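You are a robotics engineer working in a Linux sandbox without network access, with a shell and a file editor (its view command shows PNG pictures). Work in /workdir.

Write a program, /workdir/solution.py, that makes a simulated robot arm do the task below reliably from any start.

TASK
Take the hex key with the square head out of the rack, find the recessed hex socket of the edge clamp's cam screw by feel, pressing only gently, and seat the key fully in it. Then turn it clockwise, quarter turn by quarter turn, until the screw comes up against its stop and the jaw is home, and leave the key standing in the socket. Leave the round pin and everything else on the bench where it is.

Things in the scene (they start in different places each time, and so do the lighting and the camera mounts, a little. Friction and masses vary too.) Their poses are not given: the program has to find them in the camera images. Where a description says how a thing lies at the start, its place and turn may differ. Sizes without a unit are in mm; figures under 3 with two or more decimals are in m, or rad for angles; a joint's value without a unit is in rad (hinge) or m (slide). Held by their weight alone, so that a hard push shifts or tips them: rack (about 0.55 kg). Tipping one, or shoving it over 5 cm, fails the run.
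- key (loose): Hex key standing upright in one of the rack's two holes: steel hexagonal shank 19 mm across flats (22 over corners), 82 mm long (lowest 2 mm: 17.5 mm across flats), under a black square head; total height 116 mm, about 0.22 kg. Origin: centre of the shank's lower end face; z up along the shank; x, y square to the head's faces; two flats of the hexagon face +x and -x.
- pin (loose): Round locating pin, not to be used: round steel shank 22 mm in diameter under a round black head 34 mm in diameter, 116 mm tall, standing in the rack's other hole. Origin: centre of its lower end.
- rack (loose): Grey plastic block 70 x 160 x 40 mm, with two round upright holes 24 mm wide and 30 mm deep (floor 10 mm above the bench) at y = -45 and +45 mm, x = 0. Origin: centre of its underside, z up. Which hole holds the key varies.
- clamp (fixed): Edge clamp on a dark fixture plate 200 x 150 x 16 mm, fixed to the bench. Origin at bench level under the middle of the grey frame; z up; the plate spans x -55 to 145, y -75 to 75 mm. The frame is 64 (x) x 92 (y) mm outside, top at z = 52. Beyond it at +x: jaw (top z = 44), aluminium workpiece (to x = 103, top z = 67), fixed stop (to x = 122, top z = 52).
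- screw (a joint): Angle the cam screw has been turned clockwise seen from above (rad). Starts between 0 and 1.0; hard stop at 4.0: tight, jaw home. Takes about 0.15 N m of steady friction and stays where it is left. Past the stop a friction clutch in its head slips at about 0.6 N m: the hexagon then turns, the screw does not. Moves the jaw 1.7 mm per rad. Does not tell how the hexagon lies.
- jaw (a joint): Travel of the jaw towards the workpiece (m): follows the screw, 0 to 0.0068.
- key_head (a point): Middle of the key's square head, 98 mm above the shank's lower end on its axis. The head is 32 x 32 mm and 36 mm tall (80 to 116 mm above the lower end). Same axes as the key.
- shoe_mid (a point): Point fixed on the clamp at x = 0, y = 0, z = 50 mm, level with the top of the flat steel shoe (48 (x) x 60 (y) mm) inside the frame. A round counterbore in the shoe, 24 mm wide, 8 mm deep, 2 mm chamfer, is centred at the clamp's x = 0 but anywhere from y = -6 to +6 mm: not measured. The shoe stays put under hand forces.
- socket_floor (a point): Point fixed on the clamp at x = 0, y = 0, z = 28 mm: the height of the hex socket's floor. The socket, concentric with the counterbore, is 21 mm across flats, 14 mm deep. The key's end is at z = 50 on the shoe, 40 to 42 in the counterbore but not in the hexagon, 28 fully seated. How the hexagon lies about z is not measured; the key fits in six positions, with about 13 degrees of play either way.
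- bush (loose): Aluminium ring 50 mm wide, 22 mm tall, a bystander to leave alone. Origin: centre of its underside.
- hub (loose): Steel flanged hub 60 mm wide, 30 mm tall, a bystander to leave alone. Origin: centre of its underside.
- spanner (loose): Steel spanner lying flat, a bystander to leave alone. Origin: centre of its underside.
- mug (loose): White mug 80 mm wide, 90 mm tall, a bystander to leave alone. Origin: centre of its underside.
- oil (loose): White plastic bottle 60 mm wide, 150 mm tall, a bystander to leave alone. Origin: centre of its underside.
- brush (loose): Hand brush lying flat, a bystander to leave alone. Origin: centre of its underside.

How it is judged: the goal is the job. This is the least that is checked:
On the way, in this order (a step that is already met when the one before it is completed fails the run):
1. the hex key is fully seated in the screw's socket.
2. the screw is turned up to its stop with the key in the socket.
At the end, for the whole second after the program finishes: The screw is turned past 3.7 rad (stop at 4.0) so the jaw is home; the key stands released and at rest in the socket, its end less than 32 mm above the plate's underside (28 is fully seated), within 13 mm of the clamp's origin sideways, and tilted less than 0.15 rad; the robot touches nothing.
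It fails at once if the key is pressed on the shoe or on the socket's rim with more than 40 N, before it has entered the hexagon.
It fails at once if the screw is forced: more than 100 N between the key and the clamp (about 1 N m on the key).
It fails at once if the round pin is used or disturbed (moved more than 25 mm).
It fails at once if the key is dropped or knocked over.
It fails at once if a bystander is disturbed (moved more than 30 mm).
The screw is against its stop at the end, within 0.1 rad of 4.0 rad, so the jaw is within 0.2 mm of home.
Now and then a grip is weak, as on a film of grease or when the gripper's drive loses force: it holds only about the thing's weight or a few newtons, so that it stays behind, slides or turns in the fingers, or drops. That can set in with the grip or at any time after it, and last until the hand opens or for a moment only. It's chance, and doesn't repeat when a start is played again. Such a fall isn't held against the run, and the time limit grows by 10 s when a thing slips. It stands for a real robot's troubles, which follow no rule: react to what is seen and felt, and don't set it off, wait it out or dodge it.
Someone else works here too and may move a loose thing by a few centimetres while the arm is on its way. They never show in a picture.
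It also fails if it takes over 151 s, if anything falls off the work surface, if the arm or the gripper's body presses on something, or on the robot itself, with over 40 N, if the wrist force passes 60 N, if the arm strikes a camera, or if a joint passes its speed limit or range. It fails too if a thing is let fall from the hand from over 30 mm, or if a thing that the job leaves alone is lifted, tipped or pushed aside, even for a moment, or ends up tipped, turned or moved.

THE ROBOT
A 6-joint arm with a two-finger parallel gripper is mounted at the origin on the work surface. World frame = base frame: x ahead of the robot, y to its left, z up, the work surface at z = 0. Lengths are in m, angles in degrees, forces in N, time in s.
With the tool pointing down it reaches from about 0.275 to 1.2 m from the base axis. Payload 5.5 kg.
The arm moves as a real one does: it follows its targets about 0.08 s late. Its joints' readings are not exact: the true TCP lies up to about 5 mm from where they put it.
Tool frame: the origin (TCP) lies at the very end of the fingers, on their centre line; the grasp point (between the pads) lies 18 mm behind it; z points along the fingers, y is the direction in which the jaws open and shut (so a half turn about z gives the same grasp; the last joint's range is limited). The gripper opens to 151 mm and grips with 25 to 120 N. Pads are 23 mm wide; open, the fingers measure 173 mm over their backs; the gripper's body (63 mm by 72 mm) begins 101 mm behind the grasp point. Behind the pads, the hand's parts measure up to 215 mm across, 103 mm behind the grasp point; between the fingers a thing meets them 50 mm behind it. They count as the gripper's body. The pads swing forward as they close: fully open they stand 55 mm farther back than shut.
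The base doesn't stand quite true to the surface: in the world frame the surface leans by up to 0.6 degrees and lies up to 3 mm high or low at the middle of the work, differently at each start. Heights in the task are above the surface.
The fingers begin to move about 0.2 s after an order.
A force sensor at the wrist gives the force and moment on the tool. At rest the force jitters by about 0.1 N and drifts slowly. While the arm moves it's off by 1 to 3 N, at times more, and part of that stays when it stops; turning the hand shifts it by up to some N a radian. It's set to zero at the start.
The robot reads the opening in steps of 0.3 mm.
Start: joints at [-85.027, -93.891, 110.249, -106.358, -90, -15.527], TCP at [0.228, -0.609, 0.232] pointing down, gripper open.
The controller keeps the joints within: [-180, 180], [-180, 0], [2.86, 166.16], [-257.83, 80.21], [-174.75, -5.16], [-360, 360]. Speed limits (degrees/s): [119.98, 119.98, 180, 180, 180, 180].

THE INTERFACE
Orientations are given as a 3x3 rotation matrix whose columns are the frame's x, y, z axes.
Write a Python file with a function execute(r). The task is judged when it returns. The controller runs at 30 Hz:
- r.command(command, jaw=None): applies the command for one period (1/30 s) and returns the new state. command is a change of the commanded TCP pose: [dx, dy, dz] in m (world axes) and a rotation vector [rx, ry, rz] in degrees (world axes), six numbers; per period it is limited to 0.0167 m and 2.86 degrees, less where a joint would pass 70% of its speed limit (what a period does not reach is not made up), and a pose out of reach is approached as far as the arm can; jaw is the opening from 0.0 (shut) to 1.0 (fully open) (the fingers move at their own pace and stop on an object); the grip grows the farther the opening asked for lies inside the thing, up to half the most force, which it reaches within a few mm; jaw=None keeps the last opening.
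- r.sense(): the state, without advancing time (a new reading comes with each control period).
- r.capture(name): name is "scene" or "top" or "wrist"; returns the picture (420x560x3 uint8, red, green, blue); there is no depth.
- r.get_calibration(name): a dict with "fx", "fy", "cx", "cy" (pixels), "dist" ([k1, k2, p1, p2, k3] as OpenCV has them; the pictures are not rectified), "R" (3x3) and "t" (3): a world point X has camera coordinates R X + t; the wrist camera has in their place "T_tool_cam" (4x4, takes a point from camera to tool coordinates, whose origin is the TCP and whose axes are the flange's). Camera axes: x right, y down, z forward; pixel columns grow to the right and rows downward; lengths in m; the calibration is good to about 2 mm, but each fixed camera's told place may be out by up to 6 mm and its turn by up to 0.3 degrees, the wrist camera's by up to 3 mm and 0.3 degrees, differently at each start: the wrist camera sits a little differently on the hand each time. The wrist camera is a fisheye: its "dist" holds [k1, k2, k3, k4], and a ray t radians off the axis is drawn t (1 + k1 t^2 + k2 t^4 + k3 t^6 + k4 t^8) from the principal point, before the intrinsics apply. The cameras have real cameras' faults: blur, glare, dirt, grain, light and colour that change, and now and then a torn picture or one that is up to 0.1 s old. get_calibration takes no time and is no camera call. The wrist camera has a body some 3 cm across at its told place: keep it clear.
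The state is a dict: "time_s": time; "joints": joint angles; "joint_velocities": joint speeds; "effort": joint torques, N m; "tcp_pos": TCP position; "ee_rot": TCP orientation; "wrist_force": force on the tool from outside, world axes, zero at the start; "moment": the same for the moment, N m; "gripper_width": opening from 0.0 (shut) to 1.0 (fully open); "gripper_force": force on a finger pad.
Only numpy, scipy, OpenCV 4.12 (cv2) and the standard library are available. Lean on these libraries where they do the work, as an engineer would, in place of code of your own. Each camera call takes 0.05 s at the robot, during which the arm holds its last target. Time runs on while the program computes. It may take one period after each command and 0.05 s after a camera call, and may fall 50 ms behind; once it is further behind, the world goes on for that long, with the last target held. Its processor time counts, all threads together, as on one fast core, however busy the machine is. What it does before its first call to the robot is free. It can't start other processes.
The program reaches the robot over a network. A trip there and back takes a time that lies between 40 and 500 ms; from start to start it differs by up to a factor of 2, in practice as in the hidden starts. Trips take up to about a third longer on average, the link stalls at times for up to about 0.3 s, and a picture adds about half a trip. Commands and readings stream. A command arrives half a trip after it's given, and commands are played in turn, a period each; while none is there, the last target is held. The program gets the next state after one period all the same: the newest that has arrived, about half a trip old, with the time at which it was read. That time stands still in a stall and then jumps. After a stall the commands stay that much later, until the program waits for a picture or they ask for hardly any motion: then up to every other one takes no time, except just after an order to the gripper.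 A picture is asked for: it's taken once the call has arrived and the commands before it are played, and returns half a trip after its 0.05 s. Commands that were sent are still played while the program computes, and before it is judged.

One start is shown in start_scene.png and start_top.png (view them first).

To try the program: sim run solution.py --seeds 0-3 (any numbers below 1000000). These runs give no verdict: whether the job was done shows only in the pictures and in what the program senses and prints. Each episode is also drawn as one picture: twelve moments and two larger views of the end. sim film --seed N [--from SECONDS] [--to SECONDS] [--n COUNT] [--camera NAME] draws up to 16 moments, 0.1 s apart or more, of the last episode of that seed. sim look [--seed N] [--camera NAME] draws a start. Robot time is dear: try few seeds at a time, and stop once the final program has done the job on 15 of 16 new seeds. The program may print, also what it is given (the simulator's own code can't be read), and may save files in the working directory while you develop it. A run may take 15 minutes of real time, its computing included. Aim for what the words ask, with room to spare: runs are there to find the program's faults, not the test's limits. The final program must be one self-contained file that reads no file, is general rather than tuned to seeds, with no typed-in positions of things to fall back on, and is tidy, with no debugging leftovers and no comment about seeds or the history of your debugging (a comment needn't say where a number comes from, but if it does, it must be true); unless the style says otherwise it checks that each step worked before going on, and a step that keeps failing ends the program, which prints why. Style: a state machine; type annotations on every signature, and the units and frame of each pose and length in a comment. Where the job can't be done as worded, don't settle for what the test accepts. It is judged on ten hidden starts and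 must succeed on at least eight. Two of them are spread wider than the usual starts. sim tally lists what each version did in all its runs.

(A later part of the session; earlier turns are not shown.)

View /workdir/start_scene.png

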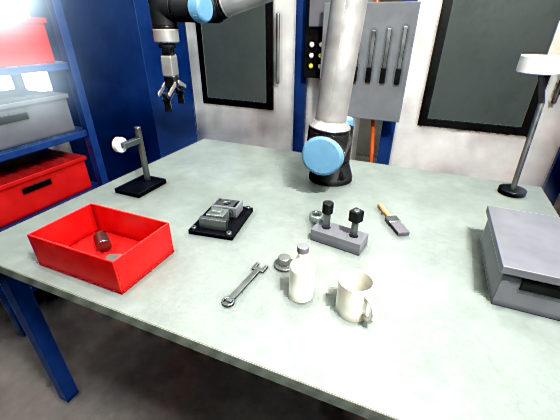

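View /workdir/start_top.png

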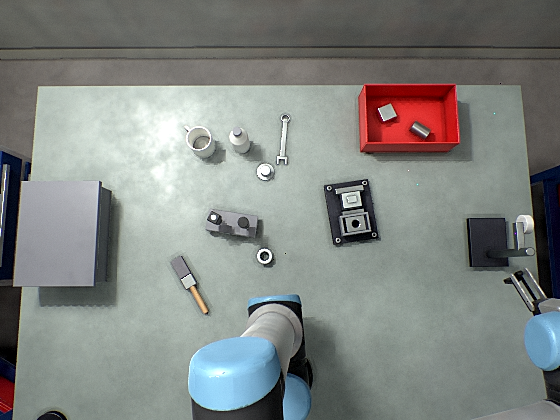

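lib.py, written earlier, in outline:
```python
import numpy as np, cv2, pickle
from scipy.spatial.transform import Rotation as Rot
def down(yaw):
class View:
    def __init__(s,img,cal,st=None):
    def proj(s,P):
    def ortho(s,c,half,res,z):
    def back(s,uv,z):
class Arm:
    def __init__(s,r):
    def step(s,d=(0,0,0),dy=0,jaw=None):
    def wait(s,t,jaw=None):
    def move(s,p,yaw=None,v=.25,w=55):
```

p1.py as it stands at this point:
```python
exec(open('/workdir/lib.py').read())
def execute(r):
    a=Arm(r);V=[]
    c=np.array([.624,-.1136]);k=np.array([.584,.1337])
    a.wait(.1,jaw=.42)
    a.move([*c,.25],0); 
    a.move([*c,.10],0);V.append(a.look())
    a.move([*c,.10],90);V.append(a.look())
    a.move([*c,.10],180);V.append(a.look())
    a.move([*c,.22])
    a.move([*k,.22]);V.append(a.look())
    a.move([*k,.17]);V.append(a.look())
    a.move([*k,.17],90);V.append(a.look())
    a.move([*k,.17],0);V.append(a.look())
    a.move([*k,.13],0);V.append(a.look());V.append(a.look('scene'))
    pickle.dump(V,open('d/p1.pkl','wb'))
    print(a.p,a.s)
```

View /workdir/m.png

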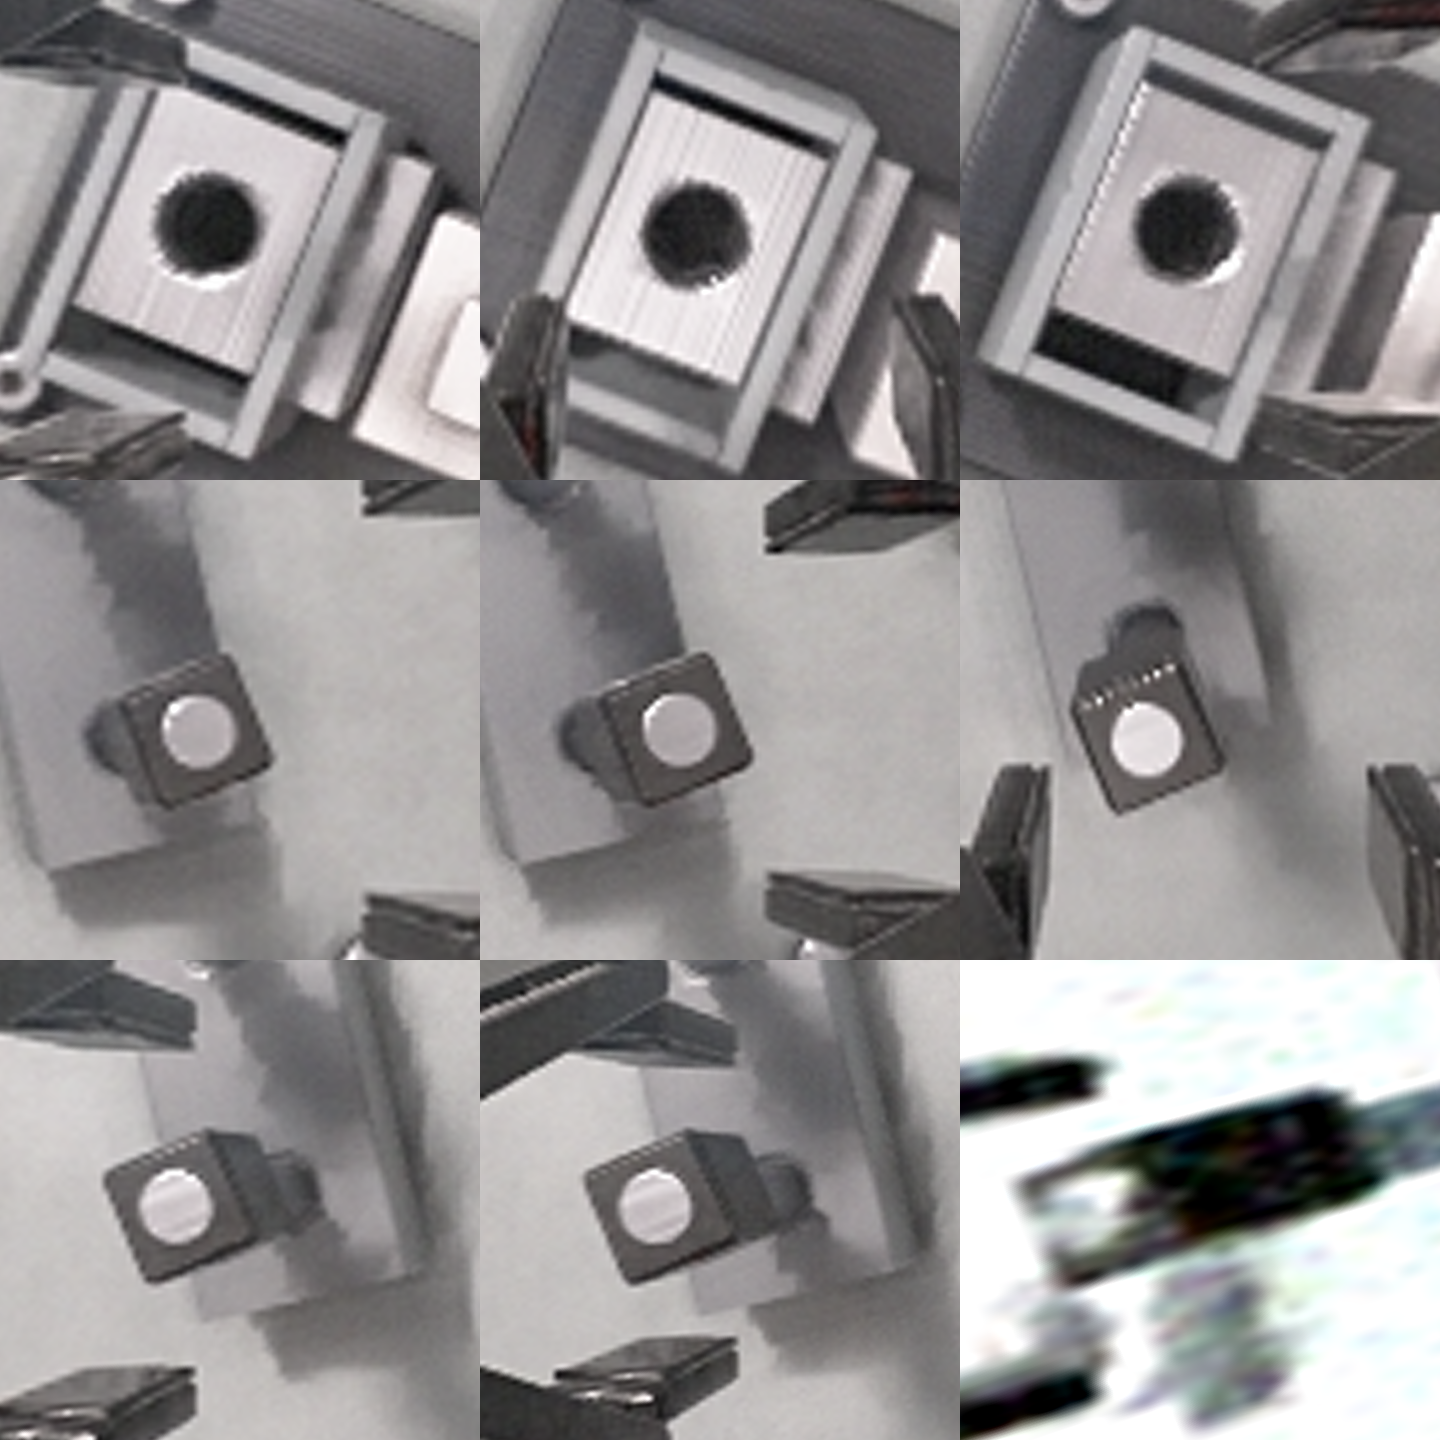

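```bash
cd /workdir; cat > p2.py <<'E'
exec(open('/workdir/lib.py').read())
def execute(r):
    a=Arm(r);V=[]
    def save(): pickle.dump((V,a.log),open('d/p2.pkl','wb'))
    def F(n=8): return np.mean([l[3]['wrist_force'] for l in a.log[-n:]],0)
    c=np.array([.6185,-.1098]);k=np.array([.571,.1312])
    a.wait(.1,jaw=.42)
    a.move([*k,.25],116,v=.4)
    a.move([*k,.15]);V.append(a.look())
    a.move([*k,.09],v=.1);V.append(a.look())
    a.tag='close';a.wait(1.5,jaw=.1);V.append(a.look())
    a.tag='lift';a.move([*k,.18],v=.08);V.append(a.look())
    a.tag='go';a.move([*(c+[.005,.017]),.137]);V.append(a.look())
    a.tag='touch';f0=F()
    while F(2)[2]-f0[2]<2 and a.p[2]>.12: a.step([0,0,-.0015/30])
    a.wait(1.5);save()
    a.move(a.p+[0,0,.003]);z=a.p[2]
    a.tag='go';a.move([*c,z]);a.wait(.7);f0=F()
    a.tag='in'
    while F(2)[2]-f0[2]<2 and a.p[2]>z-.008: a.step([0,0,-.002/30])
    a.wait(.7)
    for nm,ax in (('x',down(116)[:,0]),('y',down(116)[:,1])):
      for sg in (1,-1):
        a.tag='lat'+nm;p=a.p.copy()
        while np.linalg.norm((F(2)-f0)[:2])<3 and np.linalg.norm(a.p-p)<.005: a.step(ax*sg*.0015/30)
        a.wait(.7);a.move(p);a.wait(.7)
    V.append(a.look());save()
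    a.tag='in2'
    while F(2)[2]-f0[2]<2 and a.p[2]>z-.03: a.step([0,0,-.002/30])
    a.wait(1);save()
    a.tag='rot'
    for i in range(120): a.step(dy=-.5)
    a.wait(1);V.append(a.look());save()
E
sim run p2.py --seeds 0; cat > show.py <<'E'
from lib import *
import sys
np.set_printoptions(precision=2,suppress=True,linewidth=200)
V,L=pickle.load(open('d/p2.pkl','rb'))
for i,(t,p,y,s) in enumerate(L):
    if t not in('','go') and i%5==0: R=s['ee_rot']*[1,1,-1];print(t,round(s['time_s'],2),p*1e3,(s['tcp_pos'])*1e3,round(y),s['wrist_force']@R,s['moment']@R,round(s['gripper_width']*151,1),round(s['gripper_force']))
I=[cv2.resize(v[0][130:290,200:360],None,fx=3,fy=3,interpolation=cv2.INTER_CUBIC) for v in V];I+=[I[0]*0]*8
cv2.imwrite('m.png',np.vstack([np.hstack(I[i*4:i*4+4]) for i in range(2)])[...,::-1])
E
python3 show.py
```

View /workdir/m.png

```text
seed 0: ran (51.77 s)
  peaks (forces smoothed over 0.04 s; joint_speed as a share of its limit): {'wrist_N': 7.77, 'joint_speed': 0.38}
seed 0 drawn, picture: /workdir/pics/film_3_0.png
1 run
close 6.58 [571.  131.2  90. ] [571.  131.2  90. ] 116 [-1.65 -1.03 -0.  ] [ 0.05 -0.08  0.02] 63.5 0
close 6.74 [571.  131.2  90. ] [571.  131.2  90. ] 116 [-1.53 -1.15 -0.07] [ 0.06 -0.08  0.01] 63.5 0
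close 6.92 [571.  131.2  90. ] [571.  131.2  90. ] 116 [-1.69 -1.26 -0.17] [ 0.05 -0.08  0.02] 63.5 0
close 7.09 [571.  131.2  90. ] [571.  131.2  90. ] 116 [-1.51 -1.19 -0.33] [ 0.05 -0.08  0.01] 50.3 0
close 7.26 [571.  131.2  90. ] [571.48 131.13  90.44] 116 [-1.8  -1.07  3.7 ] [ 0.03 -0.11  0.01] 30.6 60
close 7.42 [571.  131.2  90. ] [571.46 131.15  90.43] 116 [-1.83 -1.16  4.4 ] [ 0.05 -0.17  0.02] 30.6 60
close 7.58 [571.  131.2  90. ] [571.46 131.15  90.43] 116 [-1.96 -0.99  4.61] [ 0.05 -0.16  0.02] 30.6 60
close 7.75 [571.  131.2  90. ] [571.46 131.15  90.43] 116 [-1.87 -1.1   4.43] [ 0.05 -0.16  0.02] 30.6 60
close 7.92 [571.  131.2  90. ] [571.46 131.15  90.43] 116 [-1.89 -1.05  4.63] [ 0.05 -0.16  0.02] 30.6 60
close 8.08 [571.  131.2  90. ] [571.46 131.15  90.43] 116 [-1.99 -0.94  4.48] [ 0.05 -0.16  0.02] 30.6 60
close 8.25 [571.  131.2  90. ] [571.46 131.15  90.43] 116 [-1.99 -1.06  4.73] [ 0.05 -0.16  0.02] 30.6 60
lift 8.92 [571.   131.2   91.72] [571.46 131.15  90.43] 116 [-1.93 -1.12  4.54] [ 0.05 -0.16  0.01] 30.6 60
lift 9.11 [571.   131.2  101.74] [571.46 131.15  90.43] 116 [-1.94 -1.13  4.59] [ 0.05 -0.16  0.02] 30.6 60
lift 9.28 [571.   131.2  118.74] [570.85 131.21  90.86] 116 [-1.51 -1.24 -2.52] [ 0.1  -0.05  0.02] 30.6 59
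lift 9.43 [571.   131.2  139.15] [570.56 131.22  96.97] 116 [-1.63 -1.25 -2.95] [ 0.07 -0.07  0.02] 30.6 59
lift 9.61 [571.   131.2  158.69] [570.65 131.22 112.6 ] 116 [-2.39 -0.76 -2.21] [ 0.06 -0.09  0.01] 30.6 59
lift 9.78 [571.   131.2  173.26] [570.74 131.22 130.59] 116 [-1.69 -1.37 -3.21] [ 0.1  -0.07  0.02] 30.6 59
lift 9.94 [571.   131.2  179.81] [570.83 131.21 150.63] 116 [-1.36 -1.22 -2.63] [ 0.06 -0.08  0.02] 30.6 59
lift 10.1 [571.  131.2 180. ] [570.92 131.21 166.99] 116 [-1.83 -0.9  -1.85] [ 0.06 -0.07  0.02] 30.6 59
lift 10.27 [571.  131.2 180. ] [570.98 131.21 177.56] 116 [-1.75 -1.54 -2.12] [ 0.06 -0.09  0.03] 30.6 59
touch 12.8 [623.5  -92.8  136.95] [623.29 -92.71 136.75] 116 [-1.36 -1.19 -2.27] [ 0.05 -0.06  0.01] 30.6 59
touch 12.97 [623.5 -92.8 136.7] [623.3  -92.71 136.76] 116 [-1.35 -1.19 -2.4 ] [ 0.06 -0.07  0.02] 30.6 59
touch 13.13 [623.5  -92.8  136.45] [623.3  -92.71 136.75] 116 [-1.34 -1.27 -2.13] [ 0.06 -0.06  0.01] 30.6 59
touch 13.28 [623.5 -92.8 136.2] [623.3  -92.71 136.57] 116 [-1.58 -1.39 -2.33] [ 0.07 -0.06  0.02] 30.6 59
touch 13.46 [623.5  -92.8  135.95] [623.3  -92.71 136.3 ] 116 [-1.36 -1.37 -2.36] [ 0.06 -0.06  0.02] 30.6 59
touch 13.64 [623.5 -92.8 135.7] [623.29 -92.71 136.02] 116 [-1.61 -1.39 -2.56] [ 0.07 -0.06  0.02] 30.6 59
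touch 13.8 [623.5  -92.8  135.45] [623.3  -92.71 135.79] 116 [-1.57 -1.5  -2.31] [ 0.07 -0.06  0.02] 30.6 59
touch 13.97 [623.5 -92.8 135.2] [623.3  -92.71 135.54] 116 [-1.48 -1.51 -2.27] [ 0.06 -0.06  0.02] 30.6 59
touch 14.12 [623.5  -92.8  134.95] [623.29 -92.71 135.32] 116 [-1.67 -1.31 -2.24] [ 0.07 -0.06  0.01] 30.6 59
touch 14.3 [623.5 -92.8 134.7] [623.29 -92.71 135.05] 116 [-1.4  -1.25 -2.29] [ 0.07 -0.06  0.02] 30.6 59
touch 14.47 [623.5  -92.8  134.45] [623.3  -92.71 134.79] 116 [-1.6  -1.35 -2.27] [ 0.06 -0.06  0.02] 30.6 59
touch 14.62 [623.5 -92.8 134.2] [623.29 -92.71 134.56] 116 [-1.7  -1.45 -2.47] [ 0.07 -0.07  0.02] 30.6 59
touch 14.77 [623.5  -92.8  133.95] [623.29 -92.71 134.35] 116 [-1.58 -1.23 -2.34] [ 0.06 -0.06  0.02] 30.6 59
touch 14.96 [623.5 -92.8 133.7] [623.29 -92.71 134.06] 116 [-1.53 -1.34 -2.38] [ 0.07 -0.07  0.02] 30.6 59
touch 15.14 [623.5  -92.8  133.45] [623.29 -92.71 133.79] 116 [-1.48 -1.45 -2.46] [ 0.07 -0.08  0.02] 30.6 59
touch 15.3 [623.5 -92.8 133.2] [623.3  -92.71 133.55] 116 [-1.73 -1.34 -2.39] [ 0.07 -0.07  0.02] 30.6 59
touch 15.47 [623.5  -92.8  132.95] [623.29 -92.71 133.27] 116 [-1.75 -1.4  -2.44] [ 0.07 -0.07  0.02] 30.6 59
touch 15.62 [623.5 -92.8 132.7] [623.3  -92.71 133.05] 116 [-1.69 -1.18 -2.5 ] [ 0.07 -0.08  0.02] 30.6 59
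touch 15.81 [623.5  -92.8  132.45] [623.3  -92.71 132.77] 116 [-1.91 -1.41 -2.39] [ 0.06 -0.07  0.03] 30.6 59
touch 15.97 [623.5 -92.8 132.2] [623.29 -92.71 132.53] 116 [-1.44 -1.32 -2.41] [ 0.06 -0.07  0.02] 30.6 59
touch 16.12 [623.5  -92.8  131.95] [623.29 -92.71 132.32] 116 [-1.64 -1.23 -2.44] [ 0.07 -0.07  0.02] 30.6 59
touch 16.29 [623.5 -92.8 131.7] [623.29 -92.71 132.06] 116 [-1.67 -1.37 -2.4 ] [ 0.06 -0.07  0.02] 30.6 59
touch 16.4 [623.5  -92.8  131.45] [623.29 -92.71 131.9 ] 116 [-1.65 -1.55 -2.4 ] [ 0.07 -0.07  0.02] 30.6 59
touch 16.63 [623.5 -92.8 131.2] [623.29 -92.7  131.55] 116 [-1.7  -1.33 -2.35] [ 0.06 -0.06  0.02] 30.6 59
touch 16.81 [623.5  -92.8  130.95] [623.29 -92.7  131.26] 116 [-1.38 -1.35 -2.48] [ 0.06 -0.07  0.02] 30.6 59
touch 16.97 [623.5 -92.8 130.7] [623.29 -92.71 131.02] 116 [-1.78 -1.42 -2.51] [ 0.06 -0.07  0.02] 30.6 59
touch 17.12 [623.5  -92.8  130.45] [623.29 -92.7  130.8 ] 116 [-1.69 -1.19 -2.28] [ 0.06 -0.06  0.02] 30.6 59
touch 17.3 [623.5 -92.8 130.2] [623.29 -92.71 130.52] 116 [-1.76 -1.45 -2.41] [ 0.06 -0.08  0.02] 30.6 59
touch 17.44 [623.5  -92.8  129.95] [623.3  -92.71 130.32] 116 [-1.83 -1.38 -2.53] [ 0.06 -0.07  0.02] 30.6 59
touch 17.63 [623.5 -92.8 129.7] [623.29 -92.71 130.02] 116 [-1.73 -1.31 -2.69] [ 0.07 -0.07  0.02] 30.6 59
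touch 17.79 [623.5  -92.8  129.45] [623.29 -92.71 129.8 ] 116 [-1.75 -1.49 -2.64] [ 0.07 -0.07  0.02] 30.6 59
touch 17.96 [623.5 -92.8 129.2] [623.29 -92.7  129.56] 116 [-1.74 -1.37 -2.6 ] [ 0.06 -0.07  0.02] 30.6 59
touch 18.14 [623.5  -92.8  128.95] [623.29 -92.71 129.29] 116 [-1.81 -1.38 -2.29] [ 0.06 -0.06  0.02] 30.6 59
touch 18.27 [623.5 -92.8 128.8] [623.38 -92.76 129.22] 116 [-1.47 -1.77 -0.22] [0.29 0.01 0.02] 30.6 60
touch 18.46 [623.5 -92.8 128.8] [623.53 -92.85 129.16] 116 [-1.29 -2.26  2.85] [0.51 0.16 0.02] 30.6 60
touch 18.62 [623.5 -92.8 128.8] [623.67 -92.92 129.12] 116 [-1.04 -2.55  5.05] [0.61 0.29 0.02] 30.6 60
touch 18.79 [623.5 -92.8 128.8] [623.69 -92.92 129.13] 116 [-1.15 -2.44  4.76] [0.62 0.29 0.02] 30.6 60
touch 18.97 [623.5 -92.8 128.8] [623.69 -92.92 129.12] 116 [-0.79 -2.56  4.8 ] [0.62 0.29 0.02] 30.6 60
touch 19.12 [623.5 -92.8 128.8] [623.69 -92.92 129.12] 116 [-1.01 -2.34  4.86] [0.62 0.29 0.02] 30.6 60
touch 19.31 [623.5 -92.8 128.8] [623.69 -92.92 129.12] 116 [-1.06 -2.42  4.75] [0.62 0.29 0.02] 30.6 60
touch 19.47 [623.5 -92.8 128.8] [623.69 -92.92 129.12] 116 [-0.98 -2.61  4.8 ] [0.61 0.29 0.01] 30.6 60
touch 19.64 [623.5 -92.8 128.8] [623.69 -92.92 129.12] 116 [-0.86 -2.44  4.84] [0.62 0.29 0.02] 30.6 60
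touch 19.79 [623.5  -92.8  129.09] [623.69 -92.92 129.12] 116 [-0.88 -2.48  4.81] [0.62 0.29 0.01] 30.6 60
touch 19.97 [623.5  -92.8  131.18] [623.69 -92.92 129.12] 116 [-1.17 -2.34  4.91] [0.61 0.29 0.02] 30.6 60
in 21.12 [ 618.5  -109.8   131.73] [ 618.3  -109.7   131.56] 116 [-1.59 -1.3  -2.33] [ 0.06 -0.07  0.02] 30.6 59
in 21.31 [ 618.5 -109.8  131.4] [ 618.3  -109.7   131.56] 116 [-1.59 -1.3  -2.47] [ 0.06 -0.07  0.02] 30.6 59
in 21.47 [ 618.5  -109.8   131.07] [ 618.3  -109.7   131.55] 116 [-1.6  -1.31 -2.33] [ 0.05 -0.06  0.01] 30.6 59
in 21.61 [ 618.5  -109.8   130.73] [ 618.3  -109.7   131.32] 116 [-1.51 -1.21 -2.49] [ 0.06 -0.05  0.02] 30.6 59
in 21.81 [ 618.5 -109.8  130.4] [ 618.3  -109.7   130.91] 116 [-1.54 -1.12 -2.44] [ 0.06 -0.06  0.02] 30.6 59
in 21.98 [ 618.5  -109.8   130.07] [ 618.3  -109.7   130.58] 116 [-1.55 -1.1  -2.15] [ 0.06 -0.06  0.02] 30.6 59
in 22.12 [ 618.5  -109.8   129.73] [ 618.3 -109.7  130.3] 116 [-1.72 -1.07 -2.29] [ 0.05 -0.07  0.02] 30.6 59
in 22.3 [ 618.5 -109.8  129.4] [ 618.3  -109.7   129.93] 116 [-1.4  -1.09 -2.39] [ 0.06 -0.07  0.02] 30.6 59
in 22.48 [ 618.5  -109.8   129.07] [ 618.29 -109.7   129.58] 116 [-1.64 -0.89 -2.36] [ 0.05 -0.07  0.02] 30.6 59
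in 22.63 [ 618.5  -109.8   128.73] [ 618.3  -109.7   129.26] 116 [-1.61 -1.15 -2.46] [ 0.06 -0.06  0.02] 30.6 59
in 22.79 [ 618.5 -109.8  128.4] [ 618.3  -109.7   128.95] 116 [-1.58 -1.05 -2.39] [ 0.05 -0.07  0.02] 30.6 59
in 22.96 [ 618.5  -109.8   128.07] [ 618.3  -109.71  128.62] 116 [-1.4  -1.27 -2.38] [ 0.08 -0.11  0.01] 30.6 59
in 23.13 [ 618.5  -109.8   127.73] [ 618.31 -109.72  128.29] 116 [-1.88 -1.09 -2.23] [ 0.08 -0.14  0.01] 30.6 59
in 23.31 [ 618.5 -109.8  127.4] [ 618.3  -109.72  127.94] 116 [-1.59 -1.16 -2.32] [ 0.08 -0.15  0.02] 30.6 59
in 23.46 [ 618.5  -109.8   127.07] [ 618.31 -109.72  127.65] 116 [-1.79 -1.18 -2.12] [ 0.08 -0.15  0.02] 30.6 59
in 23.63 [ 618.5  -109.8   126.73] [ 618.31 -109.73  127.3 ] 116 [-1.95 -1.23 -2.33] [ 0.09 -0.16  0.02] 30.6 59
in 23.81 [ 618.5 -109.8  126.4] [ 618.35 -109.76  127.  ] 116 [-1.76 -1.53 -0.92] [ 0.2  -0.1   0.03] 30.6 59
in 23.96 [ 618.5  -109.8   126.13] [ 618.43 -109.81  126.83] 116 [-1.6  -1.56  0.65] [ 0.35 -0.01  0.03] 30.6 60
in 24.06 [ 618.5  -109.8   126.13] [ 618.49 -109.85  126.7 ] 116 [-1.55 -2.07  1.67] [0.43 0.05 0.02] 30.6 60
in 24.28 [ 618.5  -109.8   126.13] [ 618.66 -109.91  126.44] 116 [-1.57 -1.2   3.16] [0.13 0.03 0.02] 30.6 60
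in 24.47 [ 618.5  -109.8   126.13] [ 618.71 -109.9   126.38] 116 [-1.85 -1.26  2.67] [ 0.07 -0.05  0.02] 30.6 60
in 24.62 [ 618.5  -109.8   126.13] [ 618.7  -109.9   126.38] 116 [-2.02 -1.12  2.63] [ 0.06 -0.05  0.02] 30.6 60
latx 24.81 [ 618.39 -109.58  126.13] [ 618.7  -109.9   126.38] 116 [-1.84 -1.39  2.59] [ 0.07 -0.05  0.03] 30.6 60
latx 24.96 [ 618.28 -109.35  126.13] [ 618.7  -109.9   126.38] 116 [-1.76 -1.42  2.56] [ 0.07 -0.05  0.02] 30.6 60
latx 25.13 [ 618.17 -109.13  126.13] [ 618.65 -109.73  126.39] 116 [-2.03 -1.2   2.57] [ 0.05 -0.16  0.02] 30.6 60
latx 25.3 [ 618.06 -108.9   126.13] [ 618.57 -109.59  126.42] 116 [-2.56 -1.36  2.75] [ 0.11 -0.34  0.02] 30.6 60
latx 25.44 [ 617.95 -108.68  126.13] [ 618.5  -109.46  126.46] 116 [-2.79 -1.53  2.85] [ 0.18 -0.53  0.02] 30.6 60
latx 25.62 [ 617.84 -108.45  126.13] [ 618.43 -109.3   126.51] 116 [-3.46 -1.61  2.96] [ 0.26 -0.75  0.01] 30.6 60
latx 25.8 [ 617.73 -108.23  126.13] [ 618.35 -109.11  126.55] 116 [-3.69 -1.99  3.36] [ 0.29 -0.94  0.01] 30.6 60
latx 25.95 [ 617.62 -108.    126.13] [ 618.28 -108.97  126.59] 116 [-4.1  -1.87  3.53] [ 0.37 -1.15  0.01] 30.6 60
latx 26.13 [ 617.51 -107.78  126.13] [ 618.21 -108.79  126.65] 116 [-4.42 -2.27  3.92] [ 0.48 -1.26  0.01] 30.6 60
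latx 26.31 [ 617.49 -107.73  126.13] [ 618.11 -108.62  126.68] 116 [-5.16 -2.35  3.81] [ 0.55 -1.54  0.  ] 30.6 60
latx 26.46 [ 617.49 -107.73  126.13] [ 618.03 -108.48  126.71] 116 [-5.42 -2.6   3.96] [ 0.64 -1.77  0.01] 30.6 60
latx 26.63 [ 617.49 -107.73  126.13] [ 617.98 -108.39  126.72] 116 [-5.76 -2.61  3.53] [ 0.68 -1.91  0.  ] 30.6 60
latx 26.79 [ 617.49 -107.73  126.13] [ 617.98 -108.39  126.72] 116 [-5.71 -2.73  3.58] [ 0.67 -1.91  0.01] 30.6 60
latx 26.92 [ 617.7  -108.16  126.13] [ 617.98 -108.39  126.72] 116 [-5.85 -2.67  3.69] [ 0.68 -1.91  0.01] 30.6 60
latx 27.1 [ 618.4  -109.6   126.13] [ 617.98 -108.39  126.72] 116 [-5.8  -2.67  3.72] [ 0.67 -1.91  0.01] 30.6 60
latx 27.31 [ 618.5  -109.8   126.13] [ 617.98 -108.39  126.72] 116 [-5.86 -2.78  3.73] [ 0.68 -1.91  0.01] 30.6 60
latx 27.47 [ 618.5  -109.8   126.13] [ 618.21 -108.89  126.68] 116 [-3.98 -2.52  4.39] [ 0.59 -1.12  0.02] 30.6 60
latx 27.63 [ 618.5  -109.8   126.13] [ 618.75 -109.81  126.54] 116 [-0.95 -1.37  4.7 ] [0.08 0.35 0.03] 30.6 60
latx 27.8 [ 618.5  -109.8   126.13] [ 618.77 -109.88  126.44] 116 [-1.28 -1.03  3.37] [-0.1   0.15  0.02] 30.6 60
latx 27.96 [ 618.54 -109.89  126.13] [ 618.76 -109.87  126.43] 116 [-1.37 -1.14  3.12] [-0.09  0.13  0.02] 30.6 60
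latx 28.13 [ 618.65 -110.11  126.13] [ 618.77 -109.87  126.43] 116 [-1.23 -1.14  3.34] [-0.1   0.13  0.02] 30.6 60
latx 28.31 [ 618.76 -110.34  126.13] [ 618.78 -109.9   126.43] 116 [-1.28 -1.1   3.25] [-0.11  0.18  0.02] 30.6 60
latx 28.42 [ 618.87 -110.56  126.13] [ 618.82 -110.    126.41] 116 [-0.73 -1.05  3.41] [-0.15  0.32  0.02] 30.6 60
latx 28.42 [ 618.98 -110.79  126.13] [ 618.82 -110.    126.41] 116 [-0.73 -1.05  3.41] [-0.15  0.32  0.02] 30.6 60
latx 28.78 [ 619.09 -111.01  126.13] [ 618.59 -110.31  125.94] 116 [-2.14 -1.3  -2.29] [ 0.14 -0.31  0.02] 30.6 59
latx 28.93 [ 619.2  -111.24  126.13] [ 618.64 -110.42  125.92] 116 [-1.9  -1.16 -2.36] [ 0.11 -0.18  0.02] 30.6 59
latx 29.13 [ 619.31 -111.46  126.13] [ 618.85 -110.83  125.89] 116 [-1.75 -1.25 -2.28] [ 0.05 -0.07  0.02] 30.6 59
latx 29.31 [ 619.42 -111.69  126.13] [ 618.96 -111.07  125.89] 116 [-1.61 -1.19 -2.26] [ 0.06 -0.07  0.02] 30.6 59
latx 29.47 [ 619.53 -111.91  126.13] [ 619.07 -111.28  125.89] 116 [-1.54 -1.09 -2.18] [ 0.05 -0.05  0.02] 30.6 59
latx 29.63 [ 619.64 -112.14  126.13] [ 619.18 -111.52  125.89] 116 [-1.7  -1.26 -2.55] [ 0.06 -0.07  0.03] 30.6 59
latx 29.8 [ 619.75 -112.36  126.13] [ 619.29 -111.73  125.89] 116 [-1.62 -1.26 -2.37] [ 0.05 -0.06  0.02] 30.6 59
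latx 29.97 [ 619.86 -112.59  126.13] [ 619.4  -111.98  125.89] 116 [-1.53 -0.97 -2.4 ] [ 0.06 -0.07  0.02] 30.6 59
latx 30.14 [ 619.97 -112.81  126.13] [ 619.52 -112.2   125.89] 116 [-1.65 -1.12 -2.36] [ 0.05 -0.07  0.01] 30.6 59
latx 30.15 [ 620.08 -113.04  126.13] [ 619.52 -112.21  125.89] 116 [-1.73 -1.3  -2.31] [ 0.06 -0.07  0.02] 30.6 59
latx 30.47 [ 620.19 -113.26  126.13] [ 619.7  -112.57  125.9 ] 116 [-1.63 -0.96 -2.5 ] [ 0.05 -0.06  0.02] 30.6 59
latx 30.62 [ 620.3  -113.49  126.13] [ 619.8  -112.79  125.89] 116 [-1.77 -1.25 -2.45] [ 0.05 -0.07  0.02] 30.6 59
latx 30.8 [ 620.41 -113.71  126.13] [ 619.94 -113.08  125.89] 116 [-1.53 -1.12 -2.51] [ 0.06 -0.01  0.02] 30.6 59
latx 30.97 [ 620.52 -113.93  126.13] [ 620.03 -113.27  125.86] 116 [-1.14 -1.09 -2.32] [0.07 0.16 0.02] 30.6 59
latx 31.12 [ 620.63 -114.16  126.13] [ 620.09 -113.43  125.84] 116 [-0.95 -1.19 -2.35] [0.08 0.34 0.02] 30.6 59
latx 31.31 [ 620.69 -114.29  126.13] [ 620.18 -113.63  125.8 ] 116 [-0.42 -0.91 -2.1 ] [0.1  0.54 0.02] 30.6 59
latx 31.48 [ 620.69 -114.29  126.13] [ 620.25 -113.8   125.78] 116 [-0.01 -1.11 -2.02] [0.11 0.73 0.02] 30.6 59
latx 31.63 [ 620.69 -114.29  126.13] [ 620.31 -113.96  125.74] 116 [ 0.24 -1.19 -2.04] [0.13 0.88 0.02] 30.6 59
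latx 31.8 [ 620.69 -114.29  126.13] [ 620.31 -113.96  125.74] 116 [ 0.21 -1.34 -1.85] [0.13 0.9  0.02] 30.6 59
latx 31.82 [ 620.64 -114.18  126.13] [ 620.31 -113.96  125.74] 116 [ 0.3  -1.14 -1.88] [0.13 0.9  0.01] 30.6 59
latx 32.11 [ 619.26 -111.35  126.13] [ 620.31 -113.96  125.74] 116 [ 0.35 -1.2  -2.05] [0.12 0.9  0.03] 30.6 59
latx 32.29 [ 618.5  -109.8   126.13] [ 620.31 -113.94  125.74] 116 [ 0.2  -1.21 -2.06] [0.13 0.86 0.02] 30.6 59
latx 32.46 [ 618.5  -109.8   126.13] [ 619.62 -112.45  125.86] 116 [-1.71 -1.15 -2.13] [ 0.05 -0.12  0.02] 30.6 59
latx 32.63 [ 618.5  -109.8   126.13] [ 618.4  -109.95  125.93] 116 [-3.29 -1.56 -2.55] [ 0.23 -0.69  0.01] 30.6 59
latx 32.81 [ 618.5  -109.8   126.13] [ 618.36 -109.87  125.97] 116 [-3.32 -1.56 -2.63] [ 0.25 -0.79  0.02] 30.6 59
latx 32.98 [ 618.5  -109.8   126.13] [ 618.36 -109.88  125.97] 116 [-3.3  -1.66 -2.51] [ 0.24 -0.77  0.02] 30.6 59
laty 33.1 [ 618.72 -109.69  126.13] [ 618.36 -109.88  125.97] 116 [-3.37 -1.69 -2.36] [ 0.24 -0.77  0.02] 30.6 59
laty 33.28 [ 618.95 -109.58  126.13] [ 618.36 -109.88  125.97] 116 [-3.41 -1.78 -2.53] [ 0.24 -0.77  0.01] 30.6 59
laty 33.47 [ 619.17 -109.47  126.13] [ 618.47 -109.83  125.95] 116 [-3.54 -2.52 -2.11] [ 0.58 -0.82  0.02] 30.6 59
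laty 33.63 [ 619.4  -109.36  126.13] [ 618.64 -109.77  125.94] 116 [-3.58 -2.8  -2.37] [ 0.8  -0.9   0.02] 30.6 59
laty 33.8 [ 619.58 -109.27  126.13] [ 618.86 -109.7   125.93] 116 [-4.03 -3.27 -2.31] [ 1.07 -1.06  0.02] 30.6 59
laty 33.97 [ 619.58 -109.27  126.13] [ 619.02 -109.65  125.93] 116 [-4.16 -4.21 -2.23] [ 1.31 -1.17  0.02] 30.6 59
laty 34.12 [ 619.58 -109.27  126.13] [ 619.19 -109.59  125.92] 116 [-4.54 -4.38 -2.14] [ 1.53 -1.3   0.02] 30.6 59
laty 34.31 [ 619.58 -109.27  126.13] [ 619.23 -109.59  125.91] 116 [-4.4  -4.55 -2.09] [ 1.58 -1.31  0.02] 30.6 59
laty 34.46 [ 619.58 -109.27  126.13] [ 619.23 -109.59  125.91] 116 [-4.5  -4.48 -2.07] [ 1.58 -1.31  0.03] 30.6 59
laty 34.63 [ 619.04 -109.54  126.13] [ 619.23 -109.59  125.92] 116 [-4.45 -4.53 -2.15] [ 1.58 -1.31  0.02] 30.6 59
laty 34.8 [ 618.5  -109.8   126.13] [ 619.23 -109.59  125.91] 116 [-4.35 -4.52 -2.25] [ 1.59 -1.3   0.01] 30.6 59
laty 34.96 [ 618.5  -109.8   126.13] [ 619.03 -109.71  125.93] 116 [-4.56 -3.1  -2.69] [ 0.95 -1.24  0.01] 30.6 59
laty 35.12 [ 618.5  -109.8   126.13] [ 618.51 -109.88  125.99] 116 [-3.68 -1.61 -2.43] [ 0.32 -0.88  0.01] 30.6 60
laty 35.3 [ 618.5  -109.8   126.13] [ 618.39 -109.91  126.  ] 116 [-3.36 -1.6  -2.5 ] [ 0.24 -0.84  0.01] 30.6 60
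laty 35.47 [ 618.5  -109.8   126.13] [ 618.39 -109.91  126.  ] 116 [-3.54 -1.76 -2.42] [ 0.23 -0.84  0.01] 30.6 60
laty 35.62 [ 618.32 -109.89  126.13] [ 618.39 -109.91  126.  ] 116 [-3.61 -1.49 -2.31] [ 0.24 -0.85  0.01] 30.6 60
laty 35.81 [ 618.1  -110.    126.13] [ 618.39 -109.91  126.  ] 116 [-3.44 -1.44 -2.43] [ 0.24 -0.85  0.01] 30.6 60
laty 35.98 [ 617.87 -110.11  126.13] [ 618.28 -109.95  126.  ] 116 [-3.53 -1.46 -2.45] [ 0.13 -0.79  0.01] 30.6 60
laty 36.13 [ 617.65 -110.22  126.13] [ 618.09 -110.03  126.01] 116 [-3.25 -1.19 -2.34] [ 0.01 -0.71  0.02] 30.6 60
laty 36.3 [ 617.42 -110.33  126.13] [ 617.88 -110.12  126.01] 116 [-3.04 -0.86 -2.38] [-0.06 -0.68  0.01] 30.6 60
laty 36.48 [ 617.2  -110.44  126.13] [ 617.65 -110.23  126.02] 116 [-3.07 -0.58 -2.39] [-0.13 -0.66  0.01] 30.6 60
laty 36.62 [ 616.97 -110.55  126.13] [ 617.47 -110.32  126.02] 116 [-2.91 -0.76 -2.52] [-0.18 -0.64  0.01] 30.6 60
laty 36.79 [ 616.75 -110.65  126.13] [ 617.26 -110.42  126.03] 116 [-2.92 -0.5  -2.37] [-0.23 -0.66  0.01] 30.6 60
laty 36.96 [ 616.52 -110.76  126.13] [ 617.06 -110.54  126.05] 116 [-2.98 -0.24 -2.18] [-0.31 -0.69  0.01] 30.6 60
laty 37.12 [ 616.3  -110.87  126.13] [ 616.87 -110.64  126.06] 116 [-3.03 -0.04 -2.33] [-0.44 -0.71  0.01] 30.6 60
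laty 37.27 [ 616.07 -110.98  126.13] [ 616.68 -110.75  126.08] 116 [-3.26  0.17 -2.26] [-0.54 -0.75  0.01] 30.6 60
laty 37.48 [ 615.85 -111.09  126.13] [ 616.47 -110.86  126.11] 116 [-3.31  0.77 -2.45] [-0.79 -0.74  0.01] 30.6 60
laty 37.64 [ 615.62 -111.2   126.13] [ 616.3  -110.96  126.14] 116 [-3.38  1.08 -2.43] [-1.01 -0.74  0.01] 30.6 60
laty 37.81 [ 615.4  -111.31  126.13] [ 616.14 -111.05  126.17] 116 [-3.24  1.43 -2.35] [-1.26 -0.74  0.01] 30.6 60
laty 37.96 [ 615.4  -111.31  126.13] [ 616.   -111.13  126.2 ] 116 [-3.39  2.11 -2.37] [-1.48 -0.72  0.01] 30.6 59
laty 38.12 [ 615.4  -111.31  126.13] [ 615.83 -111.22  126.23] 116 [-3.43  2.43 -2.23] [-1.73 -0.73  0.01] 30.6 59
laty 38.28 [ 615.4  -111.31  126.13] [ 615.77 -111.26  126.25] 116 [-3.31  2.83 -2.61] [-1.81 -0.74  0.01] 30.6 59
laty 38.48 [ 615.4  -111.31  126.13] [ 615.77 -111.26  126.25] 116 [-3.41  2.82 -2.39] [-1.82 -0.73  0.01] 30.6 59
laty 38.63 [ 616.47 -110.79  126.13] [ 615.77 -111.26  126.25] 116 [-3.2   2.76 -2.46] [-1.81 -0.73  0.  ] 30.6 59
laty 38.81 [ 618.42 -109.84  126.13] [ 615.77 -111.26  126.25] 116 [-3.22  2.72 -2.48] [-1.81 -0.73  0.01] 30.6 59
laty 38.97 [ 618.5  -109.8   126.13] [ 616.17 -111.05  126.21] 116 [-3.52  0.46 -2.18] [-0.69 -0.9   0.02] 30.6 60
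laty 39.12 [ 618.5  -109.8   126.13] [ 617.64 -110.21  126.01] 116 [-2.36 -1.22 -2.37] [ 0.07 -0.56  0.01] 30.6 60
laty 39.31 [ 618.5  -109.8   126.13] [ 618.33 -109.88  125.96] 116 [-2.9  -1.87 -2.23] [ 0.42 -0.71  0.02] 30.6 60
laty 39.47 [ 618.5  -109.8   126.13] [ 618.33 -109.89  125.96] 116 [-2.94 -1.88 -2.23] [ 0.42 -0.7   0.02] 30.6 60
laty 39.64 [ 618.5  -109.8   126.13] [ 618.33 -109.89  125.96] 116 [-2.82 -1.75 -2.34] [ 0.41 -0.71  0.02] 30.6 60
laty 39.79 [ 618.5  -109.8   126.13] [ 618.33 -109.89  125.97] 116 [-2.88 -1.93 -2.15] [ 0.41 -0.7   0.02] 30.6 60
in2 40.5 [ 618.5  -109.8   125.93] [ 618.33 -109.89  125.97] 116 [-2.87 -1.98 -2.26] [ 0.4  -0.7   0.02] 30.6 60
in2 40.67 [ 618.5 -109.8  125.6] [ 618.33 -109.89  125.96] 116 [-2.78 -1.99 -2.4 ] [ 0.4  -0.71  0.02] 30.6 60
in2 40.83 [ 618.5  -109.8   125.27] [ 618.36 -109.89  125.86] 116 [-2.75 -1.76 -2.18] [ 0.34 -0.69  0.02] 30.6 60
in2 41.0 [ 618.5  -109.8   124.93] [ 618.38 -109.9   125.56] 116 [-2.81 -1.86 -2.1 ] [ 0.33 -0.73  0.02] 30.6 60
in2 41.17 [ 618.5 -109.8  124.6] [ 618.38 -109.9   125.23] 116 [-2.85 -1.81 -2.11] [ 0.34 -0.74  0.01] 30.6 60
in2 41.33 [ 618.5  -109.8   124.27] [ 618.38 -109.91  124.91] 116 [-2.94 -1.73 -1.97] [ 0.34 -0.76  0.02] 30.6 60
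in2 41.49 [ 618.5  -109.8   123.93] [ 618.38 -109.91  124.56] 116 [-3.06 -1.74 -2.19] [ 0.35 -0.77  0.01] 30.6 60
in2 41.67 [ 618.5 -109.8  123.6] [ 618.38 -109.92  124.23] 116 [-3.12 -1.83 -2.13] [ 0.35 -0.77  0.02] 30.6 60
in2 41.84 [ 618.5  -109.8   123.27] [ 618.38 -109.92  123.9 ] 116 [-2.96 -1.89 -2.09] [ 0.37 -0.79  0.01] 30.6 60
in2 42.0 [ 618.5  -109.8   122.93] [ 618.38 -109.92  123.58] 116 [-3.11 -1.68 -1.87] [ 0.37 -0.8   0.02] 30.6 60
in2 42.16 [ 618.5 -109.8  122.6] [ 618.38 -109.92  123.27] 116 [-3.21 -1.71 -2.22] [ 0.36 -0.8   0.02] 30.6 60
in2 42.33 [ 618.5  -109.8   122.27] [ 618.38 -109.92  122.92] 116 [-3.33 -2.   -2.23] [ 0.37 -0.81  0.02] 30.6 60
in2 42.51 [ 618.5  -109.8   121.93] [ 618.39 -109.93  122.6 ] 116 [-3.41 -1.82 -2.06] [ 0.38 -0.81  0.01] 30.6 60
in2 42.66 [ 618.5 -109.8  121.6] [ 618.38 -109.93  122.25] 116 [-3.28 -1.64 -2.04] [ 0.37 -0.83  0.02] 30.6 60
in2 42.83 [ 618.5  -109.8   121.27] [ 618.39 -109.93  121.94] 116 [-3.41 -1.52 -2.  ] [ 0.37 -0.82  0.01] 30.6 60
in2 43.0 [ 618.5  -109.8   120.93] [ 618.38 -109.93  121.59] 116 [-3.37 -1.83 -1.87] [ 0.37 -0.83  0.02] 30.6 60
in2 43.13 [ 618.5 -109.8  120.6] [ 618.39 -109.93  121.32] 116 [-3.31 -1.85 -1.83] [ 0.37 -0.83  0.02] 30.6 60
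in2 43.34 [ 618.5  -109.8   120.27] [ 618.43 -109.96  120.96] 116 [-3.21 -2.12 -0.99] [ 0.46 -0.79  0.02] 30.6 60
in2 43.49 [ 618.5 -109.8  120. ] [ 618.49 -110.    120.75] 116 [-3.1  -2.1   0.11] [ 0.54 -0.75  0.01] 30.6 60
in2 43.67 [ 618.5 -109.8  120. ] [ 618.56 -110.04  120.49] 116 [-3.11 -2.42  1.47] [ 0.65 -0.7   0.02] 30.6 60
in2 43.83 [ 618.5 -109.8  120. ] [ 618.62 -110.09  120.26] 116 [-2.83 -2.46  2.58] [ 0.73 -0.67  0.03] 30.6 60
in2 43.99 [ 618.5 -109.8  120. ] [ 618.46 -110.03  119.97] 116 [-4.3  -2.13 -1.85] [ 0.43 -1.25  0.01] 30.6 60
in2 44.17 [ 618.5 -109.8  120. ] [ 618.46 -110.04  119.96] 116 [-4.06 -1.72 -1.7 ] [ 0.43 -1.25  0.02] 30.6 60
in2 44.33 [ 618.5 -109.8  120. ] [ 618.46 -110.04  119.96] 116 [-4.25 -2.12 -1.8 ] [ 0.43 -1.25  0.02] 30.6 60
rot 44.5 [ 618.5 -109.8  120. ] [ 618.46 -110.04  119.96] 116 [-4.19 -1.9  -1.81] [ 0.43 -1.24  0.01] 30.6 60
rot 44.67 [ 618.5 -109.8  120. ] [ 618.46 -110.04  119.96] 113 [-4.18 -1.91 -1.81] [ 0.43 -1.25  0.02] 30.6 60
rot 44.83 [ 618.5 -109.8  120. ] [ 618.45 -110.05  119.96] 111 [-4.   -2.16 -1.98] [ 0.5  -1.25  0.02] 30.6 60
rot 44.99 [ 618.5 -109.8  120. ] [ 618.37 -110.06  119.91] 108 [-4.55 -2.37 -2.36] [ 0.72 -1.34  0.02] 30.6 60
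rot 45.15 [ 618.5 -109.8  120. ] [ 618.34 -110.08  119.89] 106 [-4.73 -3.01 -2.39] [ 0.75 -1.43  0.02] 30.6 60
rot 45.34 [ 618.5 -109.8  120. ] [ 618.32 -110.1   119.88] 103 [-4.53 -2.69 -2.35] [ 0.81 -1.5   0.02] 30.6 60
rot 45.5 [ 618.5 -109.8  120. ] [ 618.31 -110.11  119.87] 101 [-5.24 -2.93 -2.39] [ 0.79 -1.57  0.02] 30.6 60
rot 45.67 [ 618.5 -109.8  120. ] [ 618.29 -110.11  119.86] 98 [-4.8  -2.92 -2.47] [ 0.79 -1.61  0.02] 30.6 60
rot 45.83 [ 618.5 -109.8  120. ] [ 618.28 -110.11  119.86] 96 [-5.09 -2.46 -2.13] [ 0.75 -1.63  0.01] 30.6 60
rot 45.99 [ 618.5 -109.8  120. ] [ 618.27 -110.1   119.85] 93 [-5.04 -2.41 -2.49] [ 0.7  -1.63  0.01] 30.6 60
rot 46.17 [ 618.5 -109.8  120. ] [ 618.27 -110.09  119.84] 91 [-5.21 -2.11 -2.21] [ 0.61 -1.6   0.01] 30.6 60
rot 46.33 [ 618.5 -109.8  120. ] [ 618.27 -110.07  119.84] 88 [-5.   -2.11 -2.6 ] [ 0.53 -1.56  0.02] 30.6 60
rot 46.51 [ 618.5 -109.8  120. ] [ 618.27 -110.05  119.83] 86 [-4.58 -1.74 -2.68] [ 0.44 -1.49  0.01] 30.6 60
rot 46.67 [ 618.5 -109.8  120. ] [ 618.27 -110.02  119.83] 83 [-4.34 -1.6  -2.49] [ 0.34 -1.4   0.01] 30.6 60
rot 46.82 [ 618.5 -109.8  120. ] [ 618.27 -110.    119.82] 81 [-4.42 -1.36 -2.26] [ 0.25 -1.3   0.01] 30.6 60
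rot 46.99 [ 618.5 -109.8  120. ] [ 618.28 -109.97  119.82] 78 [-4.02 -1.01 -2.61] [ 0.16 -1.18  0.01] 30.6 60
rot 47.17 [ 618.5 -109.8  120. ] [ 618.26 -109.95  119.81] 76 [-4.08 -1.14 -2.11] [ 0.23 -1.16  0.02] 30.6 60
rot 47.34 [ 618.5 -109.8  120. ] [ 618.2  -109.94  119.77] 73 [-4.28 -1.48 -2.14] [ 0.41 -1.22  0.02] 30.6 60
rot 47.5 [ 618.5 -109.8  120. ] [ 618.14 -109.93  119.73] 71 [-4.59 -1.5  -2.52] [ 0.46 -1.28  0.02] 30.6 60
rot 47.66 [ 618.5 -109.8  120. ] [ 618.14 -109.94  119.72] 68 [-4.75 -1.52 -2.5 ] [ 0.41 -1.33  0.03] 30.6 60
rot 47.83 [ 618.5 -109.8  120. ] [ 618.13 -109.94  119.72] 66 [-4.36 -0.97 -2.28] [ 0.36 -1.35  0.02] 30.6 60
rot 47.99 [ 618.5 -109.8  120. ] [ 618.13 -109.94  119.72] 63 [-4.19 -0.69 -2.36] [ 0.3  -1.34  0.02] 30.6 60
rot 48.17 [ 618.5 -109.8  120. ] [ 618.14 -109.93  119.72] 61 [-4.51 -0.63 -2.55] [ 0.23 -1.31  0.02] 30.6 60
rot 48.33 [ 618.5 -109.8  120. ] [ 618.15 -109.92  119.72] 58 [-4.51 -0.43 -2.01] [ 0.17 -1.26  0.02] 30.6 60
rot 48.5 [ 618.5 -109.8  120. ] [ 618.18 -109.91  119.74] 56 [-4.33 -0.38 -2.13] [ 0.03 -1.16  0.01] 30.6 60
rot 48.67 [ 618.5 -109.8  120. ] [ 618.19 -109.9   119.75] 56 [-4.01 -0.22 -2.23] [-0.01 -1.12  0.02] 30.6 60
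rot 48.84 [ 618.5 -109.8  120. ] [ 618.18 -109.91  119.74] 56 [-4.02 -0.27 -2.02] [-0.03 -1.16  0.02] 30.6 60
rot 49.0 [ 618.5 -109.8  120. ] [ 618.17 -109.91  119.74] 56 [-4.01 -0.1  -2.26] [-0.03 -1.18  0.02] 30.6 60
rot 49.17 [ 618.5 -109.8  120. ] [ 618.17 -109.91  119.74] 56 [-3.96 -0.39 -2.13] [-0.04 -1.18  0.02] 30.6 60
rot 49.33 [ 618.5 -109.8  120. ] [ 618.17 -109.91  119.74] 56 [-3.9  -0.23 -2.32] [-0.04 -1.18  0.02] 30.6 60
rot 49.51 [ 618.5 -109.8  120. ] [ 618.17 -109.91  119.74] 56 [-3.99 -0.12 -2.21] [-0.04 -1.18  0.02] 30.6 60
rot 49.67 [ 618.5 -109.8  120. ] [ 618.17 -109.91  119.74] 56 [-3.96 -0.07 -2.28] [-0.04 -1.19  0.02] 30.6 60
```

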